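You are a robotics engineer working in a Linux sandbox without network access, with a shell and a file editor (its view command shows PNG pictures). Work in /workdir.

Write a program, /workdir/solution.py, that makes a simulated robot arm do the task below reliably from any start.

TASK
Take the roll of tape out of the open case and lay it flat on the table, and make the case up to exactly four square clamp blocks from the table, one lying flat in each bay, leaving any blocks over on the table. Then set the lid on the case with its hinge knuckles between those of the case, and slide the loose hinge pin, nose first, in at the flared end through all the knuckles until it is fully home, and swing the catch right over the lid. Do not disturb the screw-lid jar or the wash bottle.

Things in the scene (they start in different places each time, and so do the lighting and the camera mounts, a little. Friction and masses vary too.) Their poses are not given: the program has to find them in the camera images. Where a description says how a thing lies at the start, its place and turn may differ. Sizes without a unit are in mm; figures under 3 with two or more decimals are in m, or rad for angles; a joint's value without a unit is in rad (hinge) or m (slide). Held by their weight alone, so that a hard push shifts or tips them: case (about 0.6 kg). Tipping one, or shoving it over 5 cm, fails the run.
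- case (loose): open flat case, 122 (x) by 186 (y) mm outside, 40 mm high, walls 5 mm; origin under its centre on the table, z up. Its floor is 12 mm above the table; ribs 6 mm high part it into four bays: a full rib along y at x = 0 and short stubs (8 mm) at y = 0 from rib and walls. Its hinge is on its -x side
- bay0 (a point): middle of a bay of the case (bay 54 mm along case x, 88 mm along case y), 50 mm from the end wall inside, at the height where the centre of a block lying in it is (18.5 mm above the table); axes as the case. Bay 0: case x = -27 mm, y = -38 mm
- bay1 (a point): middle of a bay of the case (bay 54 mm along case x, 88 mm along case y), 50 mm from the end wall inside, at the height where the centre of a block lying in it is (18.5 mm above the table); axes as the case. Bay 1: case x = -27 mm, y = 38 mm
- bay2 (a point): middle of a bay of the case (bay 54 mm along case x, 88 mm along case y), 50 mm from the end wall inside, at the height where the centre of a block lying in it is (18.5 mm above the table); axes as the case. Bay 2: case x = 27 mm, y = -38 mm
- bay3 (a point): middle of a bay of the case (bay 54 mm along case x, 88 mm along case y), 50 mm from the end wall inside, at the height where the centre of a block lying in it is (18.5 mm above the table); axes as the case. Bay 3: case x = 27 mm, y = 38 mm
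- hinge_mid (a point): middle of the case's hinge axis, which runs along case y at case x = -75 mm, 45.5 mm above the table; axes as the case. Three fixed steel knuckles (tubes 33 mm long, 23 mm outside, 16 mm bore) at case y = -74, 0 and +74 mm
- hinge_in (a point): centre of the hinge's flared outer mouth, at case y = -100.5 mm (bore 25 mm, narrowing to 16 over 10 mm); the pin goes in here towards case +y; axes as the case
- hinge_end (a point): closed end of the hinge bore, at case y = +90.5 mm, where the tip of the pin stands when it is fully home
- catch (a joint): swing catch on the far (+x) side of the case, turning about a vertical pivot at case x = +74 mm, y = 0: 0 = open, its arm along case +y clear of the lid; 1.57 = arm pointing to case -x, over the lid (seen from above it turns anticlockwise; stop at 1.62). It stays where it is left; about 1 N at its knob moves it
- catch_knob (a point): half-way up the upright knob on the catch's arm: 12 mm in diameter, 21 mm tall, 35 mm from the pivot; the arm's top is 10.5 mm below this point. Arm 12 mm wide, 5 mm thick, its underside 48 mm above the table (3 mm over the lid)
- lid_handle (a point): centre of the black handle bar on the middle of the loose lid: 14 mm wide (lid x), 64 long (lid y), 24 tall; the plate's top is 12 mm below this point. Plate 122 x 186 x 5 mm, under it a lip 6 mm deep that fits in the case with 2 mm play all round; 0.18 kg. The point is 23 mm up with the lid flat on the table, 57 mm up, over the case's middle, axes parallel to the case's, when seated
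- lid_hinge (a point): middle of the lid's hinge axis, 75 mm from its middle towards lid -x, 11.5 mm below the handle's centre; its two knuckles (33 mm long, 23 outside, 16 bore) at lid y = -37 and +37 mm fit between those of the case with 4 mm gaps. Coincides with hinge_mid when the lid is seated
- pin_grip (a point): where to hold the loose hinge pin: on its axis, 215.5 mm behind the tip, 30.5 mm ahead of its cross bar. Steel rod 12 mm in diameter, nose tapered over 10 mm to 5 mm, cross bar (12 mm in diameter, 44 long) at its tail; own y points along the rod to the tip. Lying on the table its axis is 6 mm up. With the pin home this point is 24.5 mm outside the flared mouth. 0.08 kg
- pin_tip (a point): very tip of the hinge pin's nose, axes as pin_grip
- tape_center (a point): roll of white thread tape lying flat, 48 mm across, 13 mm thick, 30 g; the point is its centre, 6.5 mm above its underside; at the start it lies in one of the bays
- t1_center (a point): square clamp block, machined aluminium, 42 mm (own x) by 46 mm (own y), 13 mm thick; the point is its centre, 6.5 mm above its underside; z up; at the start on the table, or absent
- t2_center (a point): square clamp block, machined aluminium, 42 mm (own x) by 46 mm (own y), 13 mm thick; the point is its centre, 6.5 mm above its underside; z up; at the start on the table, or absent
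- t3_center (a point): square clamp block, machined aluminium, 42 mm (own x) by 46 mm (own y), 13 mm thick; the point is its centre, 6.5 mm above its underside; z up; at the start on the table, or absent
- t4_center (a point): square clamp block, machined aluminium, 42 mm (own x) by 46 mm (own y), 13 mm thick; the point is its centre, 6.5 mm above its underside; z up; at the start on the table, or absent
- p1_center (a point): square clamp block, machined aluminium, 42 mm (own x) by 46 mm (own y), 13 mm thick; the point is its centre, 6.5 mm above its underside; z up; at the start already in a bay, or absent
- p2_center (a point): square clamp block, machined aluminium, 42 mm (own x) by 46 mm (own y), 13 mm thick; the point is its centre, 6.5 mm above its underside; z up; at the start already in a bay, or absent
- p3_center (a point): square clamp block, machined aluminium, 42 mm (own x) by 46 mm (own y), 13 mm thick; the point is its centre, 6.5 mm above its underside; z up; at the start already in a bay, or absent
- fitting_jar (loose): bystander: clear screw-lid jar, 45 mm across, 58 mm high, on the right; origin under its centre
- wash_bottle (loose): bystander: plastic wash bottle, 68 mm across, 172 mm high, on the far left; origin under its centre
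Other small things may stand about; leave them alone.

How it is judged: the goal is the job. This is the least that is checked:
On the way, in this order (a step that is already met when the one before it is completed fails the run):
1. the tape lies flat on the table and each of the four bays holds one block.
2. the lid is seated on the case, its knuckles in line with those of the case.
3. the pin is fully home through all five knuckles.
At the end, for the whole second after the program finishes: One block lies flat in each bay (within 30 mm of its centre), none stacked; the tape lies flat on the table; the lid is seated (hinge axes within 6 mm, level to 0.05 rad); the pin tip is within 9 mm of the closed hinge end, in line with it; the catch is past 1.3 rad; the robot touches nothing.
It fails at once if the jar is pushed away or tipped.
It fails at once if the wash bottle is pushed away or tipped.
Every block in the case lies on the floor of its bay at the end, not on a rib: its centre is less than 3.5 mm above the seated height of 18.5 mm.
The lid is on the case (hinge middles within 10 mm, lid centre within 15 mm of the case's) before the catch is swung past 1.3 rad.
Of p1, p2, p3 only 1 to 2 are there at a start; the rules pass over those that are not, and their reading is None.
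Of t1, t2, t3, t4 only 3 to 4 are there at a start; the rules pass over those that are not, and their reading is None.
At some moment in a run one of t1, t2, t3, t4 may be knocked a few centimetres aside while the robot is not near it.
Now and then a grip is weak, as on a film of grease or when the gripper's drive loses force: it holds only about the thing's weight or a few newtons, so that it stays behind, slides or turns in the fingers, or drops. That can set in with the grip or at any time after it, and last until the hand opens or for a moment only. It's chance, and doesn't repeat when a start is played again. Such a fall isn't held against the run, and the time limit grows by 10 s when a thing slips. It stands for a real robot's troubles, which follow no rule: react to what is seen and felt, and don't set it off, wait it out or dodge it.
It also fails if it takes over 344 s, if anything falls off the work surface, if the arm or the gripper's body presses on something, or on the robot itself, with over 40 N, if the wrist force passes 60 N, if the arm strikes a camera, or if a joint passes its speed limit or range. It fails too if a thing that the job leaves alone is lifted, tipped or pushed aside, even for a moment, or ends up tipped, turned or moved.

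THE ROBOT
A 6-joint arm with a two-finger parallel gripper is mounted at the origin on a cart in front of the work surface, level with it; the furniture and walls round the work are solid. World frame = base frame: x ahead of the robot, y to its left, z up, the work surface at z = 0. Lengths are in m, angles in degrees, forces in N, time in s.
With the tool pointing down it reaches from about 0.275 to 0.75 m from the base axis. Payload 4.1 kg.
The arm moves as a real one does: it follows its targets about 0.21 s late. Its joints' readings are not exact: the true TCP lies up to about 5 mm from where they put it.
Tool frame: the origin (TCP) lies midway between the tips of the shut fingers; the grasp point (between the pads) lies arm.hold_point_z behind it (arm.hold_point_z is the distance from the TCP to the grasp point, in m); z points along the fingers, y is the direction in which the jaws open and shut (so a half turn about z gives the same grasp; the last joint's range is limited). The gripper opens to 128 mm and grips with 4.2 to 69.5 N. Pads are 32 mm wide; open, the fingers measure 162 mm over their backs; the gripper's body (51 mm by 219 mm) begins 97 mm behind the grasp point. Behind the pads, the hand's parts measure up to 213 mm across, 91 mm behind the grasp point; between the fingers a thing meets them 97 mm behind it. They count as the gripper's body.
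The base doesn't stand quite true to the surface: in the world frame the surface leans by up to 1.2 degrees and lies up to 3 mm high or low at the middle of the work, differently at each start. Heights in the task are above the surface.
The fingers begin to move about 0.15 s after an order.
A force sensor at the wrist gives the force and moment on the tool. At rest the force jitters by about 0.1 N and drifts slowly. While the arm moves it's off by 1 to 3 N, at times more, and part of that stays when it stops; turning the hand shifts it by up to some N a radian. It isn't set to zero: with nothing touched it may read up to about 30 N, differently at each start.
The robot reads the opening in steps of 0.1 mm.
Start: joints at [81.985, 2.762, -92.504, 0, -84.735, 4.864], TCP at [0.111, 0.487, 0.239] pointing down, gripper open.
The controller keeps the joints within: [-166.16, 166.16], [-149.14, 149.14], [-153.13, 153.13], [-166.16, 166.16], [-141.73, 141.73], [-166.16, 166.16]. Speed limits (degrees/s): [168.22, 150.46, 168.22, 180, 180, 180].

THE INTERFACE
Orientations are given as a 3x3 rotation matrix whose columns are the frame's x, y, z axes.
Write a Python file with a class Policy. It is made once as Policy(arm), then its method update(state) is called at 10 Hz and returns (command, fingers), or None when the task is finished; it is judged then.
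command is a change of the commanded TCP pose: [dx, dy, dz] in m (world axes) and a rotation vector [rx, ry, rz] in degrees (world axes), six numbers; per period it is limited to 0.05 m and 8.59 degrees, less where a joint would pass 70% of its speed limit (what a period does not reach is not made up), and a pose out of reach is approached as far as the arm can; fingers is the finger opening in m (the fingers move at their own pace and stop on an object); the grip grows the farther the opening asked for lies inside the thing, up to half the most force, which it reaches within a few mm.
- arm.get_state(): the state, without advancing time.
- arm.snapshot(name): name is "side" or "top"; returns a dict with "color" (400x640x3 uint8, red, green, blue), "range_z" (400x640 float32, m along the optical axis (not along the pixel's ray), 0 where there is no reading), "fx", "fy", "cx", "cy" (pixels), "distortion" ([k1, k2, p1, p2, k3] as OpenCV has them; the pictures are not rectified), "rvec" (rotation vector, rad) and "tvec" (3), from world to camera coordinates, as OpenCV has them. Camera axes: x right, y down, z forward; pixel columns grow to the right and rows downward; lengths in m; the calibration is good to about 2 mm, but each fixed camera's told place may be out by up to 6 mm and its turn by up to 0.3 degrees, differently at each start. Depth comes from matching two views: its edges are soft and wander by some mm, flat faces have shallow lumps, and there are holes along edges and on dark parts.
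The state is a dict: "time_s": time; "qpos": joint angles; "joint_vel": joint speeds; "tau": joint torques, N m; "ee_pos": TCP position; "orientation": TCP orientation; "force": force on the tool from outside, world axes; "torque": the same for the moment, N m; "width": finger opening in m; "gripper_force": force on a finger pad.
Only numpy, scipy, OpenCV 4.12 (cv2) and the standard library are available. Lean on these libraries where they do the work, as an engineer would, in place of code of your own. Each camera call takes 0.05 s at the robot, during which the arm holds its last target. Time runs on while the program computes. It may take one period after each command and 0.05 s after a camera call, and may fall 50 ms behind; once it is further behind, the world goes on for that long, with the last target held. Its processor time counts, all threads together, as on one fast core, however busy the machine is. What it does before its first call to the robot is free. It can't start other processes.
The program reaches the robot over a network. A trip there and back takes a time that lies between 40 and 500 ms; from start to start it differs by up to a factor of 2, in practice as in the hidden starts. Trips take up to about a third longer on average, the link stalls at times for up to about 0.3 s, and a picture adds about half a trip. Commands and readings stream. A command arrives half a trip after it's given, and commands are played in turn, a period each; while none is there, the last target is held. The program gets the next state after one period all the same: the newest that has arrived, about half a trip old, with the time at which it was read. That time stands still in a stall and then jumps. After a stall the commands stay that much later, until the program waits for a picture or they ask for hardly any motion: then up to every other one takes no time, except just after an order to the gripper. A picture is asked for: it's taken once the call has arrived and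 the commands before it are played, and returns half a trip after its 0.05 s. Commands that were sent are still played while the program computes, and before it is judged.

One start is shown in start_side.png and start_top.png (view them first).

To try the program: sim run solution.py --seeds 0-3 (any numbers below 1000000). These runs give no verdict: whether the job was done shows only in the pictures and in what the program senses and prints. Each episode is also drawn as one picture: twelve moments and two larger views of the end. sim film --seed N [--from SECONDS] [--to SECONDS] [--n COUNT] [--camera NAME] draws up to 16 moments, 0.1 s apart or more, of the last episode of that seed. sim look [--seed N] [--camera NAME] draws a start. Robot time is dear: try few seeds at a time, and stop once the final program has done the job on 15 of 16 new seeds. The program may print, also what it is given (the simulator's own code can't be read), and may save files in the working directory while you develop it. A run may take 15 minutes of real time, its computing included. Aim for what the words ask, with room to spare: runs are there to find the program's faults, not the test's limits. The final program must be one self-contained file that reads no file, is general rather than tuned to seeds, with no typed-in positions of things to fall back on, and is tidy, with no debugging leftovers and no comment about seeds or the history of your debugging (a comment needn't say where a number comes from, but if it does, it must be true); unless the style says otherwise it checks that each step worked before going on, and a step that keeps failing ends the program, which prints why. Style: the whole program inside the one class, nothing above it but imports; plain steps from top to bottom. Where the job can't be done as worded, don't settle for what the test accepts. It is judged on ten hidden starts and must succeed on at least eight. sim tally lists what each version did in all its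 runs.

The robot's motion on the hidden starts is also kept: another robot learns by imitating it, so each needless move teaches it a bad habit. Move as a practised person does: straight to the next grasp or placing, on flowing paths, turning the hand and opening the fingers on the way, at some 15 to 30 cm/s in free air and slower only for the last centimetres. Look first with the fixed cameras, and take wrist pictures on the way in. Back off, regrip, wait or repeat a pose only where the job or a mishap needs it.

```bash
cd /workdir; ls -la; sim --help; sim run --help; nproc; python3 -c "import numpy,scipy,cv2;print(numpy.__version__,scipy.__version__,cv2.__version__)"
```

View /workdir/start_side.png

View /workdir/start_top.png

```text
total 800
drwxr-xr-x  3 agent agent   4096 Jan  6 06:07 .
drwxr-xr-x 23 root  root    4096 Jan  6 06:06 ..
drwxr-xr-x  2 agent agent   4096 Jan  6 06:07 pics
-rw-r--r--  1 agent agent 432483 Jan  1  1970 start_side.png
-rw-r--r--  1 agent agent 371041 Jan  1  1970 start_top.png
usage: sim [-h] {run,look,film,tally} ...

positional arguments:
  {run,look,film,tally}

options:
  -h, --help            show this help message and exit
usage: sim run [-h] [--seeds SEEDS] [--film] program

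positional arguments:
  program

options:
  -h, --help     show this help message and exit
  --seeds SEEDS
  --film
4
2.3.5 1.16.1 4.12.0
```

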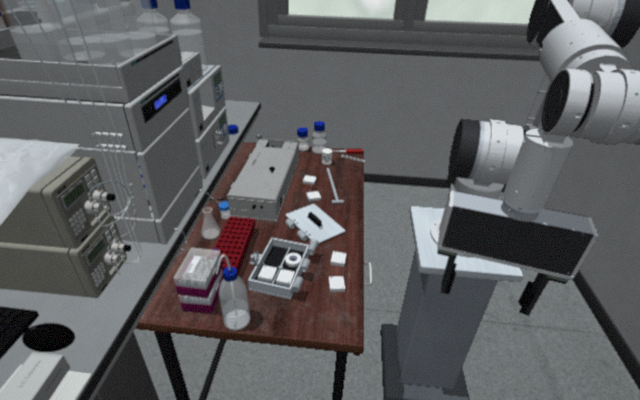

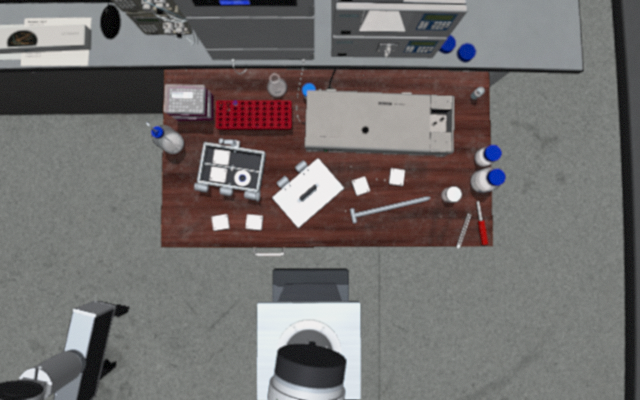

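```bash
cd /workdir; ls -la . pics; sim look --help; sim film --help; sim tally; for s in 1 2 3 4 5 6; do sim look --seed $s --camera top; done; ls pics
```

```text
.:
total 800
drwxr-xr-x  3 agent agent   4096 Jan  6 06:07 .
drwxr-xr-x 23 root  root    4096 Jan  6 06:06 ..
drwxr-xr-x  2 agent agent   4096 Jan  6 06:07 pics
-rw-r--r--  1 agent agent 432483 Jan  1  1970 start_side.png
-rw-r--r--  1 agent agent 371041 Jan  1  1970 start_top.png

pics:
total 8
drwxr-xr-x 2 agent agent 4096 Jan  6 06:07 .
drwxr-xr-x 3 agent agent 4096 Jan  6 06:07 ..
usage: sim look [-h] [--seed SEED] [--camera CAMERA]

options:
  -h, --help       show this help message and exit
  --seed SEED
  --camera CAMERA
usage: sim film [-h] [--seed SEED] [--from START] [--to STOP] [--n N]
                [--camera CAMERA]

options:
  -h, --help       show this help message and exit
  --seed SEED
  --from START
  --to STOP
  --n N
  --camera CAMERA
no runs yet
picture: /workdir/pics/look_1.png
picture: /workdir/pics/look_2.png
picture: /workdir/pics/look_3.png
picture: /workdir/pics/look_4.png
picture: /workdir/pics/look_5.png
picture: /workdir/pics/look_6.png
look_1.png
look_2.png
look_3.png
look_4.png
look_5.png
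look_6.png
```

```bash
cd /workdir; mkdir -p data; cat > cap.py <<'E'
import numpy as np, pickle, time, os
class Policy:
    def __init__(s, arm):
        s.arm=arm
        print([a for a in dir(arm) if not a.startswith('_')], arm.hold_point_z)
    def update(s, st):
        print(st)
        d={'top':[], 'side':[]}
        for i in range(4):
            for n in d:
                d[n].append(s.arm.snapshot(n)); print(s.arm.get_state()['time_s'],end=' ')
        k=d['top'][0]
        print({a:b for a,b in k.items() if a not in('color','range_z')})
        print({a:b for a,b in d['side'][0].items() if a not in('color','range_z')})
        pickle.dump(d,open('data/cap_%.6f.pkl'%abs(k['tvec'][0]),'wb'))
        print('data/cap_%.6f.pkl'%abs(k['tvec'][0]))
        return None
E
time sim run cap.py --seeds 0-11 > cap.log; head -40 cap.log; grep -E "^data|seed" cap.log; python3 -c "
import cv2,numpy as np
im=[cv2.imread(f'pics/look_{i}.png') for i in range(1,7)]
print(im[0].shape)
im=[cv2.resize(i[50:270,130:520],None,fx=2,fy=2,interpolation=cv2.INTER_CUBIC) for i in im]
cv2.imwrite('m.png',np.vstack([np.hstack(im[i:i+2]) for i in (0,2,4)]))"
```

View /workdir/m.png

```text
seed 0: ran (4.99 s)
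  peaks (forces smoothed over 0.04 s; joint_speed as a share of its limit): {'wrist_N': 0.03, 'joint_speed': 0.0}
  printed:
    ['PlanningError', 'get_state', 'hold_point_z', 'snapshot'] 0.0115
    {'time_s': 0.0, 'qpos': array([ 8.19843715e+01,  2.78319555e+00, -9.25671709e+01,  4.66866054e-03,
           -8.47368180e+01,  4.86405651e+00]), 'joint_vel': array([ 0.10272433, -0.05807448, -0.19529451, -0.07884308, -0.17236945,
           -0.00883496]), 'tau': array([ 4.88768385e-02, -3.29667934e+01,  3.02269166e+01, -1.42388523e+00,
           -9.98967086e-03,  1.48231141e-02]), 'ee_pos': array([0.11136748, 0.48687757, 0.23777889]), 'orientation': array([[ 2.22911611e-01,  9.74838616e-01, -2.92531685e-04],
           [ 9.74837471e-01, -2.22911798e-01, -1.49547417e-03],
           [-1.52305474e-03,  4.81877098e-05, -9.99998839e-01]]), 'force': array([  5.2712542 ,   9.93053408, -16.6208338 ]), 'torque': array([ 0.25850233, -0.32351549, -0.11013201]), 'gripper_force': 0.0, 'width': 0.128466}
    0.3417 0.7833 1.2667 1.7417 2.2 2.65 3.1 3.5583 {'fx': 444.1784427002847, 'fy': 444.1784427002847, 'cx': 322.64311513287146, 'cy': 192.74685895563837, 'distortion': array([-0.06844779,  0.        ,  0.        ,  0.        ,  0.        ]), 'rvec': array([ 2.1842439 , -2.17911129,  0.06479818]), 'tvec': array([-0.00748805,  0.51434118,  1.35065873])}
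    {'fx': 387.6955682502677, 'fy': 387.6955682502677, 'cx': 312.4267407414405, 'cy': 200.9807550684737, 'distortion': array([0.01754793, 0.        , 0.        , 0.        , 0.        ]), 'rvec': array([ 0.09627937, -2.74664884,  1.42721763]), 'tvec': array([0.48788857, 0.09517816, 1.30760802])}
    data/cap_0.007488.pkl
seed 1: ran (5.2 s)
  peaks (forces smoothed over 0.04 s; joint_speed as a share of its limit): {'wrist_N': 0.04, 'joint_speed': 0.0}
  printed:
    ['PlanningError', 'get_state', 'hold_point_z', 'snapshot'] 0.0115
    {'time_s': 0.0, 'qpos': array([ 8.19851318e+01,  2.78298288e+00, -9.25675721e+01,  4.91671848e-03,
           -8.47370759e+01,  4.86449539e+00]), 'joint_vel': array([-0.0314064 ,  0.03715958, -0.17349757, -0.01320518,  0.20157314,
            0.18050035]), 'tau': array([ -0.53406858, -32.36551132,  30.34208168,  -1.48573385,
             0.09368291,   0.0345231 ]), 'ee_pos': array([0.11135867, 0.48687471, 0.23777712]), 'orientation': array([[ 2.22906528e-01,  9.74839777e-01, -2.97867235e-04],
           [ 9.74838620e-01, -2.22906722e-01, -1.50259182e-03],
           [-1.53118288e-03,  4.45650408e-05, -9.99998827e-01]]), 'force': array([ 1.42334039, -9.61024734, -4.28976989]), 'torque': array([-0.10019555,  0.03544065, -0.09550639]), 'gripper_force': 0.0, 'width': 0.128466}
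    0.3417 0.825 1.2833 1.7917 2.2583 2.7417 3.25 3.7583 {'fx': 444.1784427002847, 'fy': 444.1784427002847, 'cx': 322.64311513287146, 'cy': 192.74685895563837, 'distortion': array([-0.06844779,  0.        ,  0.        ,  0.        ,  0.        ]), 'rvec': array([ 2.18966675, -2.2318807 ,  0.03938866]), 'tvec': array([-0.01465476,  0.48106396,  1.36335035])}
    {'fx': 387.6955682502677, 'fy': 387.6955682502677, 'cx': 312.4267407414405, 'cy': 200.9807550684737, 'distortion': array([0.01754793, 0.        , 0.        , 0.        , 0.        ]), 'rvec': array([ 0.08988947, -2.77314811,  1.43472198]), 'tvec': array([0.48520891, 0.09286558, 1.33605241])}
    data/cap_0.014655.pkl
seed 2: ran (3.97 s)
  peaks (forces smoothed over 0.04 s; joint_speed as a share of its limit): {'wrist_N': 0.03, 'joint_speed': 0.0}
  printed:
    ['PlanningError', 'get_state', 'hold_point_z', 'snapshot'] 0.0115
    {'time_s': 0.0, 'qpos': array([ 8.19846153e+01,  2.78344315e+00, -9.25672536e+01,  4.53528100e-03,
           -8.47368746e+01,  4.86464090e+00]), 'joint_vel': array([-0.05707885, -0.08462308,  0.14974475,  0.07049217,  0.0923176 ,
           -0.13548541]), 'tau': array([ 1.90025547e-01, -3.31945914e+01,  3.02012890e+01, -1.40800426e+00,
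           -2.07676748e-02, -2.67554172e-02]), 'ee_pos': array([0.11136613, 0.48687657, 0.23777618]), 'orientation': array([[ 2.22917196e-01,  9.74837340e-01, -2.91171484e-04],
           [ 9.74836183e-01, -2.22917380e-01, -1.50248551e-03],
           [-1.52958616e-03,  5.10853582e-05, -9.99998829e-01]]), 'force': array([ -0.39591342,  -3.54438345, -14.30165422]), 'torque': array([ 0.09887688,  0.20649653, -0.05229684]), 'gripper_force': 0.0, 'width': 0.128466}
    0.2333 0.575 0.925 1.2583 1.5833 1.9167 2.2417 2.575 {'fx': 444.1784427002847, 'fy': 444.1784427002847, 'cx': 322.64311513287146, 'cy': 192.74685895563837, 'distortion': array([-0.06844779,  0.        ,  0.        ,  0.        ,  0.        ]), 'rvec': array([ 2.14427194, -2.20965756,  0.05690577]), 'tvec': array([-0.00367974,  0.49855709,  1.37218106])}
    {'fx': 387.6955682502677, 'fy': 387.6955682502677, 'cx': 312.4267407414405, 'cy': 200.9807550684737, 'distortion': array([0.01754793, 0.        , 0.        , 0.        , 0.        ]), 'rvec': array([ 0.08212743, -2.75293872,  1.39331784]), 'tvec': array([0.51553582, 0.07752163, 1.3135541 ])}
    data/cap_0.003680.pkl
seed 3: ran (4.25 s)
seed 0: ran (4.99 s)
seed 1: ran (5.2 s)
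seed 2: ran (3.97 s)
seed 3: ran (4.25 s)
seed 4: ran (4.18 s)
seed 5: ran (4.65 s)
seed 6: ran (5.03 s)
seed 7: ran (4.67 s)
seed 8: ran (4.49 s)
seed 9: ran (3.59 s)
seed 10: ran (4.89 s)
seed 11: ran (4.6 s)
(400, 640, 3)

real	1m25.926s
user	0m0.064s
sys	0m0.030s
```

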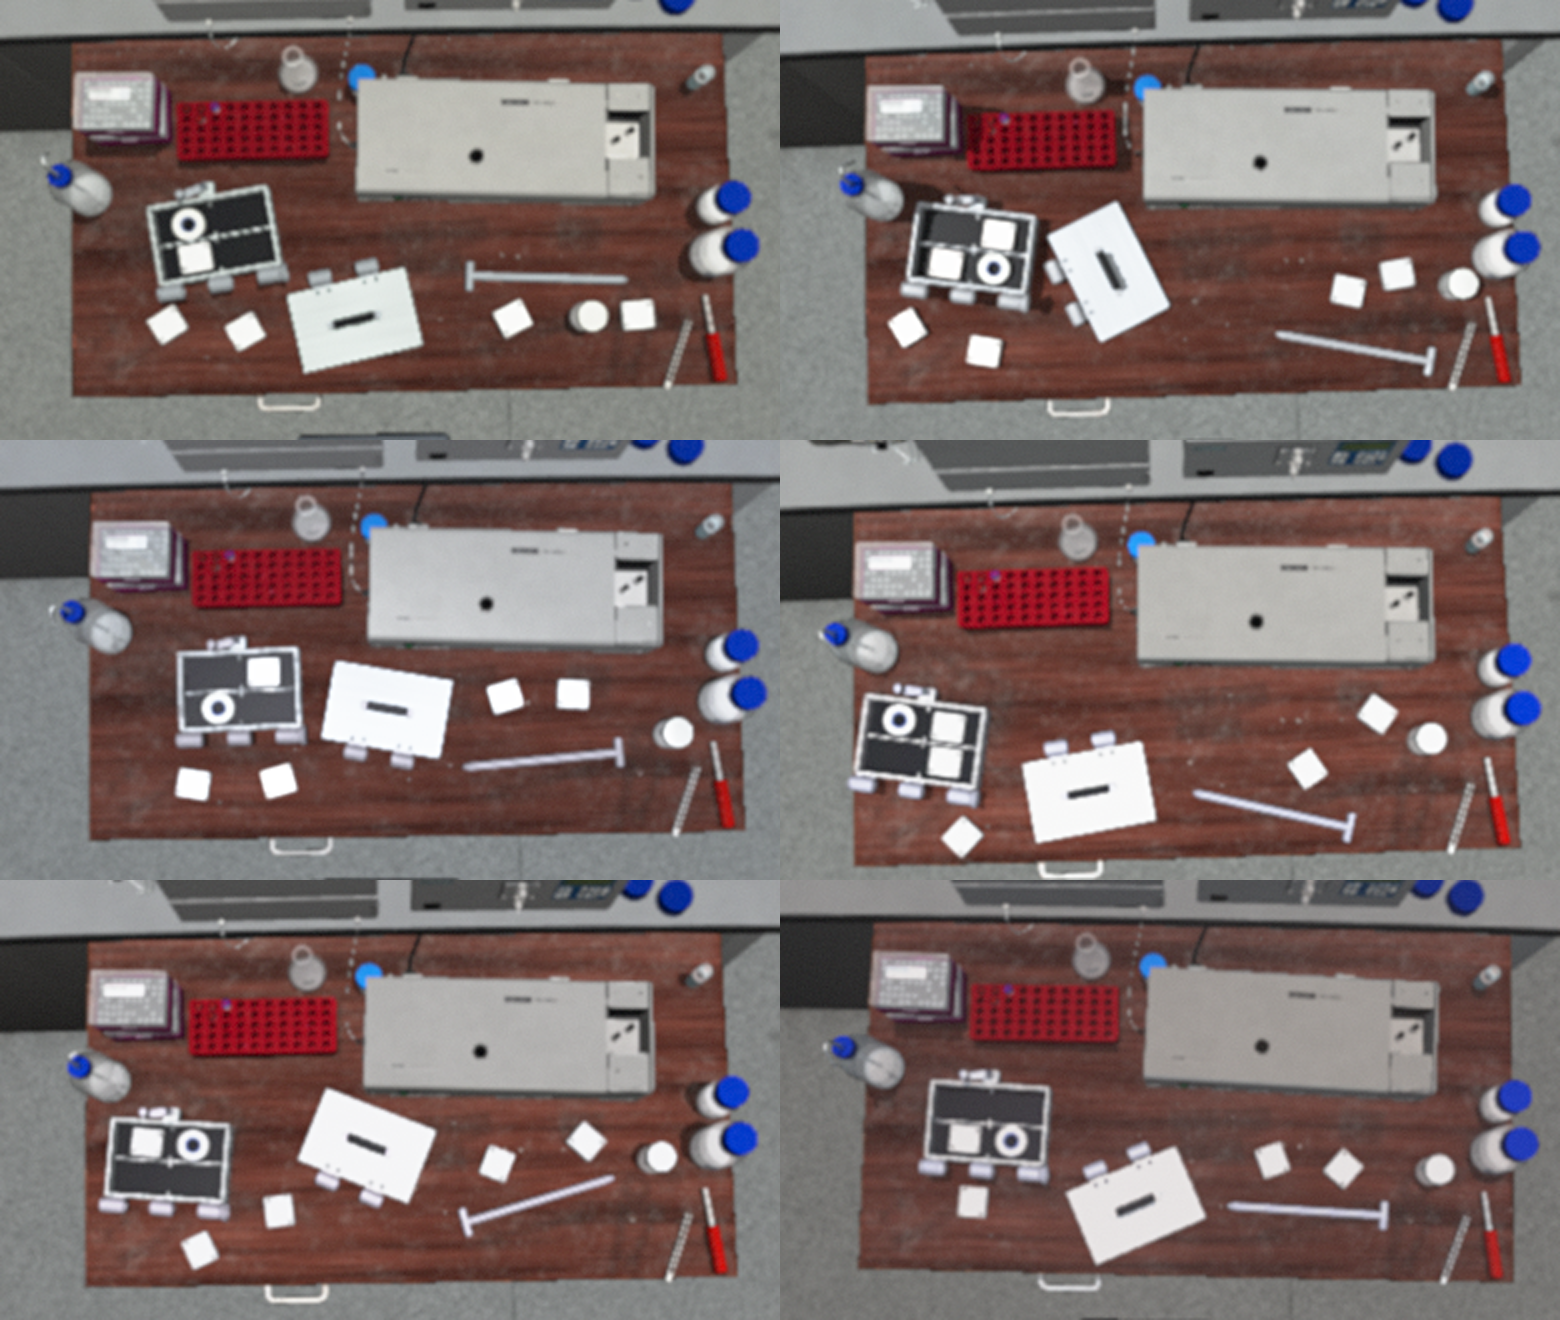

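```bash
cd /workdir; i=0; for f in $(grep -o "data/cap_.*pkl" cap.log); do mv $f data/s$i.pkl; i=$((i+1)); done; ls data pics
cat > vis.py <<'E'
import numpy as np, cv2, pickle
def cloud(s, depth=None):
    K=np.array([[s['fx'],0,s['cx']],[0,s['fy'],s['cy']],[0,0,1]])
    u,v=np.meshgrid(np.arange(640.),np.arange(400.))
    n=cv2.undistortPoints(np.stack([u,v],-1).reshape(-1,1,2),K,s['distortion']).reshape(400,640,2)
    d=s['range_z'] if depth is None else depth
    pc=np.dstack([n*d[...,None],d]); R=cv2.Rodrigues(s['rvec'])[0]
    P=(pc-s['tvec'])@R; P[d==0]=np.nan
    return P
def proj(s,P):
    K=np.array([[s['fx'],0,s['cx']],[0,s['fy'],s['cy']],[0,0,1]])
    return cv2.projectPoints(np.asarray(P,float).reshape(-1,3),s['rvec'],s['tvec'],K,s['distortion'])[0].reshape(np.shape(P)[:-1]+(2,))
def plane(s,P):
    c=s['color'].astype(float)
    m=(c[...,0]>1.25*c[...,1])&(c[...,0]<2.5*c[...,1])&(abs(P[...,2])<.02)
    q=P[m]; 
    for t in (.01,.005,.004):
        A=np.c_[q[:,:2],np.ones(len(q))]; w=np.linalg.lstsq(A,q[:,2],rcond=None)[0]; r=q[:,2]-A@w; sd=r.std(); q=q[abs(r)<t]
    return w,sd,q
E
python3 -c "
from vis import *
for i in range(12):
  d=pickle.load(open(f'data/s{i}.pkl','rb'))
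  for n in d:
    o=[]
    for s in d[n][:2]:
      P=cloud(s); w,sd,q=plane(s,P); o+=[np.degrees(w[:2]).round(2),round((w@[.5,0,1])*1e3,1),round(sd*1e3,1)]
    print(i,n,o,(-cv2.Rodrigues(s['rvec'])[0].T@s['tvec']).round(3), np.percentile(q[:,:2],[.1,99.9],axis=0).round(3).ravel())
d=pickle.load(open('data/s1.pkl','rb'))
out=[]
for s in d['top'][:2]:
  P=cloud(s); w,_,_=plane(s,P); h=P[...,2]-P[...,:2]@w[:2]-w[2]
  im=cv2.applyColorMap(np.clip(np.nan_to_num(h+.01)/.08*255,0,255).astype('u1'),cv2.COLORMAP_TURBO); im[np.isnan(h)]=0
  out.append(im)
out.append(s['color'][...,::-1])
cv2.imwrite('m.png',np.vstack([cv2.resize(o[120:260,140:510],None,fx=4,fy=4,interpolation=cv2.INTER_NEAREST) for o in out]))
out=[]
for s in d['side'][:1]:
  P=cloud(s); w,_,_=plane(s,P); h=P[...,2]-P[...,:2]@w[:2]-w[2]
  im=cv2.applyColorMap(np.clip(np.nan_to_num(h+.01)/.08*255,0,255).astype('u1'),cv2.COLORMAP_TURBO); im[np.isnan(h)]=0
  out.append(im)
out.append(s['color'][...,::-1])
cv2.imwrite('m2.png',np.hstack([cv2.resize(o[120:360,160:400],None,fx=4,fy=4,interpolation=cv2.INTER_NEAREST) for o in out]))
"
```

View /workdir/m.png

View /workdir/m2.png

```text
data:
s0.pkl
s1.pkl
s10.pkl
s11.pkl
s2.pkl
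s3.pkl
s4.pkl
s5.pkl
s6.pkl
s7.pkl
s8.pkl
s9.pkl

pics:
look_1.png
look_2.png
look_3.png
look_4.png
look_5.png
look_6.png
0 top [array([-0.03,  0.66]), np.float64(8.2), np.float64(2.5), array([-0.01,  0.68]), np.float64(8.3), np.float64(2.5)] [ 0.42  -0.02   1.383] [ 0.329 -0.569  0.878  0.452]
0 side [array([-0.14,  0.54]), np.float64(-3.6), np.float64(2.2), array([-0.14,  0.56]), np.float64(-3.7), np.float64(2.2)] [0.4   1.049 0.834] [ 0.324 -0.536  0.883  0.465]
1 top [array([-1.04,  0.13]), np.float64(-1.9), np.float64(2.5), array([-1.04,  0.16]), np.float64(-1.9), np.float64(2.5)] [ 0.442 -0.013  1.376] [ 0.323 -0.565  0.872  0.459]
1 side [array([-0.94, -0.37]), np.float64(1.5), np.float64(2.2), array([-0.91, -0.34]), np.float64(1.4), np.float64(2.2)] [0.432 1.064 0.843] [ 0.325 -0.56   0.884  0.46 ]
2 top [array([0.34, 0.96]), np.float64(3.0), np.float64(2.5), array([0.31, 0.94]), np.float64(3.1), np.float64(2.5)] [ 0.401 -0.042  1.403] [ 0.332 -0.571  0.881  0.455]
2 side [array([0.43, 0.84]), np.float64(-7.4), np.float64(2.2), array([0.44, 0.83]), np.float64(-7.2), np.float64(2.2)] [0.42  1.046 0.852] [ 0.333 -0.538  0.892  0.468]
3 top [array([1.05, 0.12]), np.float64(2.9), np.float64(2.5), array([1.07, 0.14]), np.float64(2.8), np.float64(2.5)] [ 0.393 -0.031  1.395] [ 0.327 -0.577  0.875  0.447]
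3 side [array([ 1.24, -0.15]), np.float64(6.9), np.float64(2.1), array([ 1.21, -0.19]), np.float64(7.2), np.float64(2.2)] [0.383 1.051 0.836] [ 0.327 -0.538  0.884  0.464]
4 top [array([-0.85, -0.14]), np.float64(0.7), np.float64(2.5), array([-0.85, -0.13]), np.float64(0.7), np.float64(2.5)] [ 0.438 -0.012  1.376] [ 0.32  -0.568  0.87   0.451]
4 side [array([-0.84, -0.24]), np.float64(-1.9), np.float64(2.3), array([-0.79, -0.26]), np.float64(-1.8), np.float64(2.2)] [0.417 1.067 0.844] [ 0.327 -0.547  0.885  0.46 ]
5 top [array([-0.04,  1.  ]), np.float64(-1.5), np.float64(2.5), array([-0.06,  0.98]), np.float64(-1.4), np.float64(2.5)] [ 0.396 -0.041  1.401] [ 0.326 -0.57   0.876  0.451]
5 side [array([0.02, 0.91]), np.float64(0.4), np.float64(2.3), array([0.01, 0.89]), np.float64(0.6), np.float64(2.2)] [0.429 1.039 0.846] [ 0.326 -0.544  0.884  0.463]
6 top [array([-0.68,  0.09]), np.float64(8.4), np.float64(2.5), array([-0.67,  0.04]), np.float64(8.4), np.float64(2.5)] [ 0.424 -0.04   1.407] [ 0.328 -0.571  0.877  0.451]
6 side [array([-0.54, -0.05]), np.float64(5.2), np.float64(2.1), array([-0.53, -0.07]), np.float64(5.2), np.float64(2.2)] [0.415 1.05  0.851] [ 0.326 -0.535  0.886  0.467]
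7 top [array([0.86, 1.02]), np.float64(1.2), np.float64(2.5), array([0.92, 1.01]), np.float64(1.1), np.float64(2.4)] [ 0.408 -0.028  1.373] [ 0.329 -0.572  0.879  0.452]
7 side [array([0.53, 0.7 ]), np.float64(3.8), np.float64(2.1), array([0.57, 0.74]), np.float64(3.6), np.float64(2.1)] [0.394 1.026 0.832] [ 0.326 -0.54   0.886  0.466]
8 top [array([-0.47, -0.07]), np.float64(-0.6), np.float64(2.5), array([-0.49, -0.09]), np.float64(-0.6), np.float64(2.5)] [ 0.405 -0.008  1.394] [ 0.326 -0.575  0.878  0.453]
8 side [array([-0.46, -0.57]), np.float64(4.0), np.float64(2.2), array([-0.45, -0.51]), np.float64(3.7), np.float64(2.2)] [0.434 1.068 0.835] [ 0.324 -0.549  0.883  0.454]
9 top [array([-0.62, -0.45]), np.float64(1.7), np.float64(2.5), array([-0.63, -0.42]), np.float64(1.8), np.float64(2.5)] [ 0.412 -0.011  1.4  ] [ 0.332 -0.569  0.883  0.454]
9 side [array([-0.98, -0.37]), np.float64(-8.4), np.float64(2.1), array([-0.96, -0.34]), np.float64(-8.5), np.float64(2.1)] [0.43  1.044 0.819] [ 0.327 -0.529  0.886  0.468]
10 top [array([-0.81,  0.7 ]), np.float64(5.3), np.float64(2.5), array([-0.77,  0.72]), np.float64(5.1), np.float64(2.5)] [ 0.428 -0.031  1.408] [ 0.328 -0.567  0.876  0.452]
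10 side [array([-0.78,  0.41]), np.float64(-3.3), np.float64(2.2), array([-0.78,  0.36]), np.float64(-3.0), np.float64(2.1)] [0.426 1.072 0.831] [ 0.326 -0.544  0.888  0.468]
11 top [array([ 0.29, -0.4 ]), np.float64(-5.9), np.float64(2.5), array([ 0.28, -0.4 ]), np.float64(-5.8), np.float64(2.5)] [ 0.386 -0.009  1.37 ] [ 0.319 -0.575  0.869  0.452]
11 side [array([ 0.48, -0.55]), np.float64(-1.7), np.float64(2.2), array([ 0.55, -0.54]), np.float64(-1.7), np.float64(2.1)] [0.399 1.061 0.814] [ 0.334 -0.547  0.896  0.463]
```

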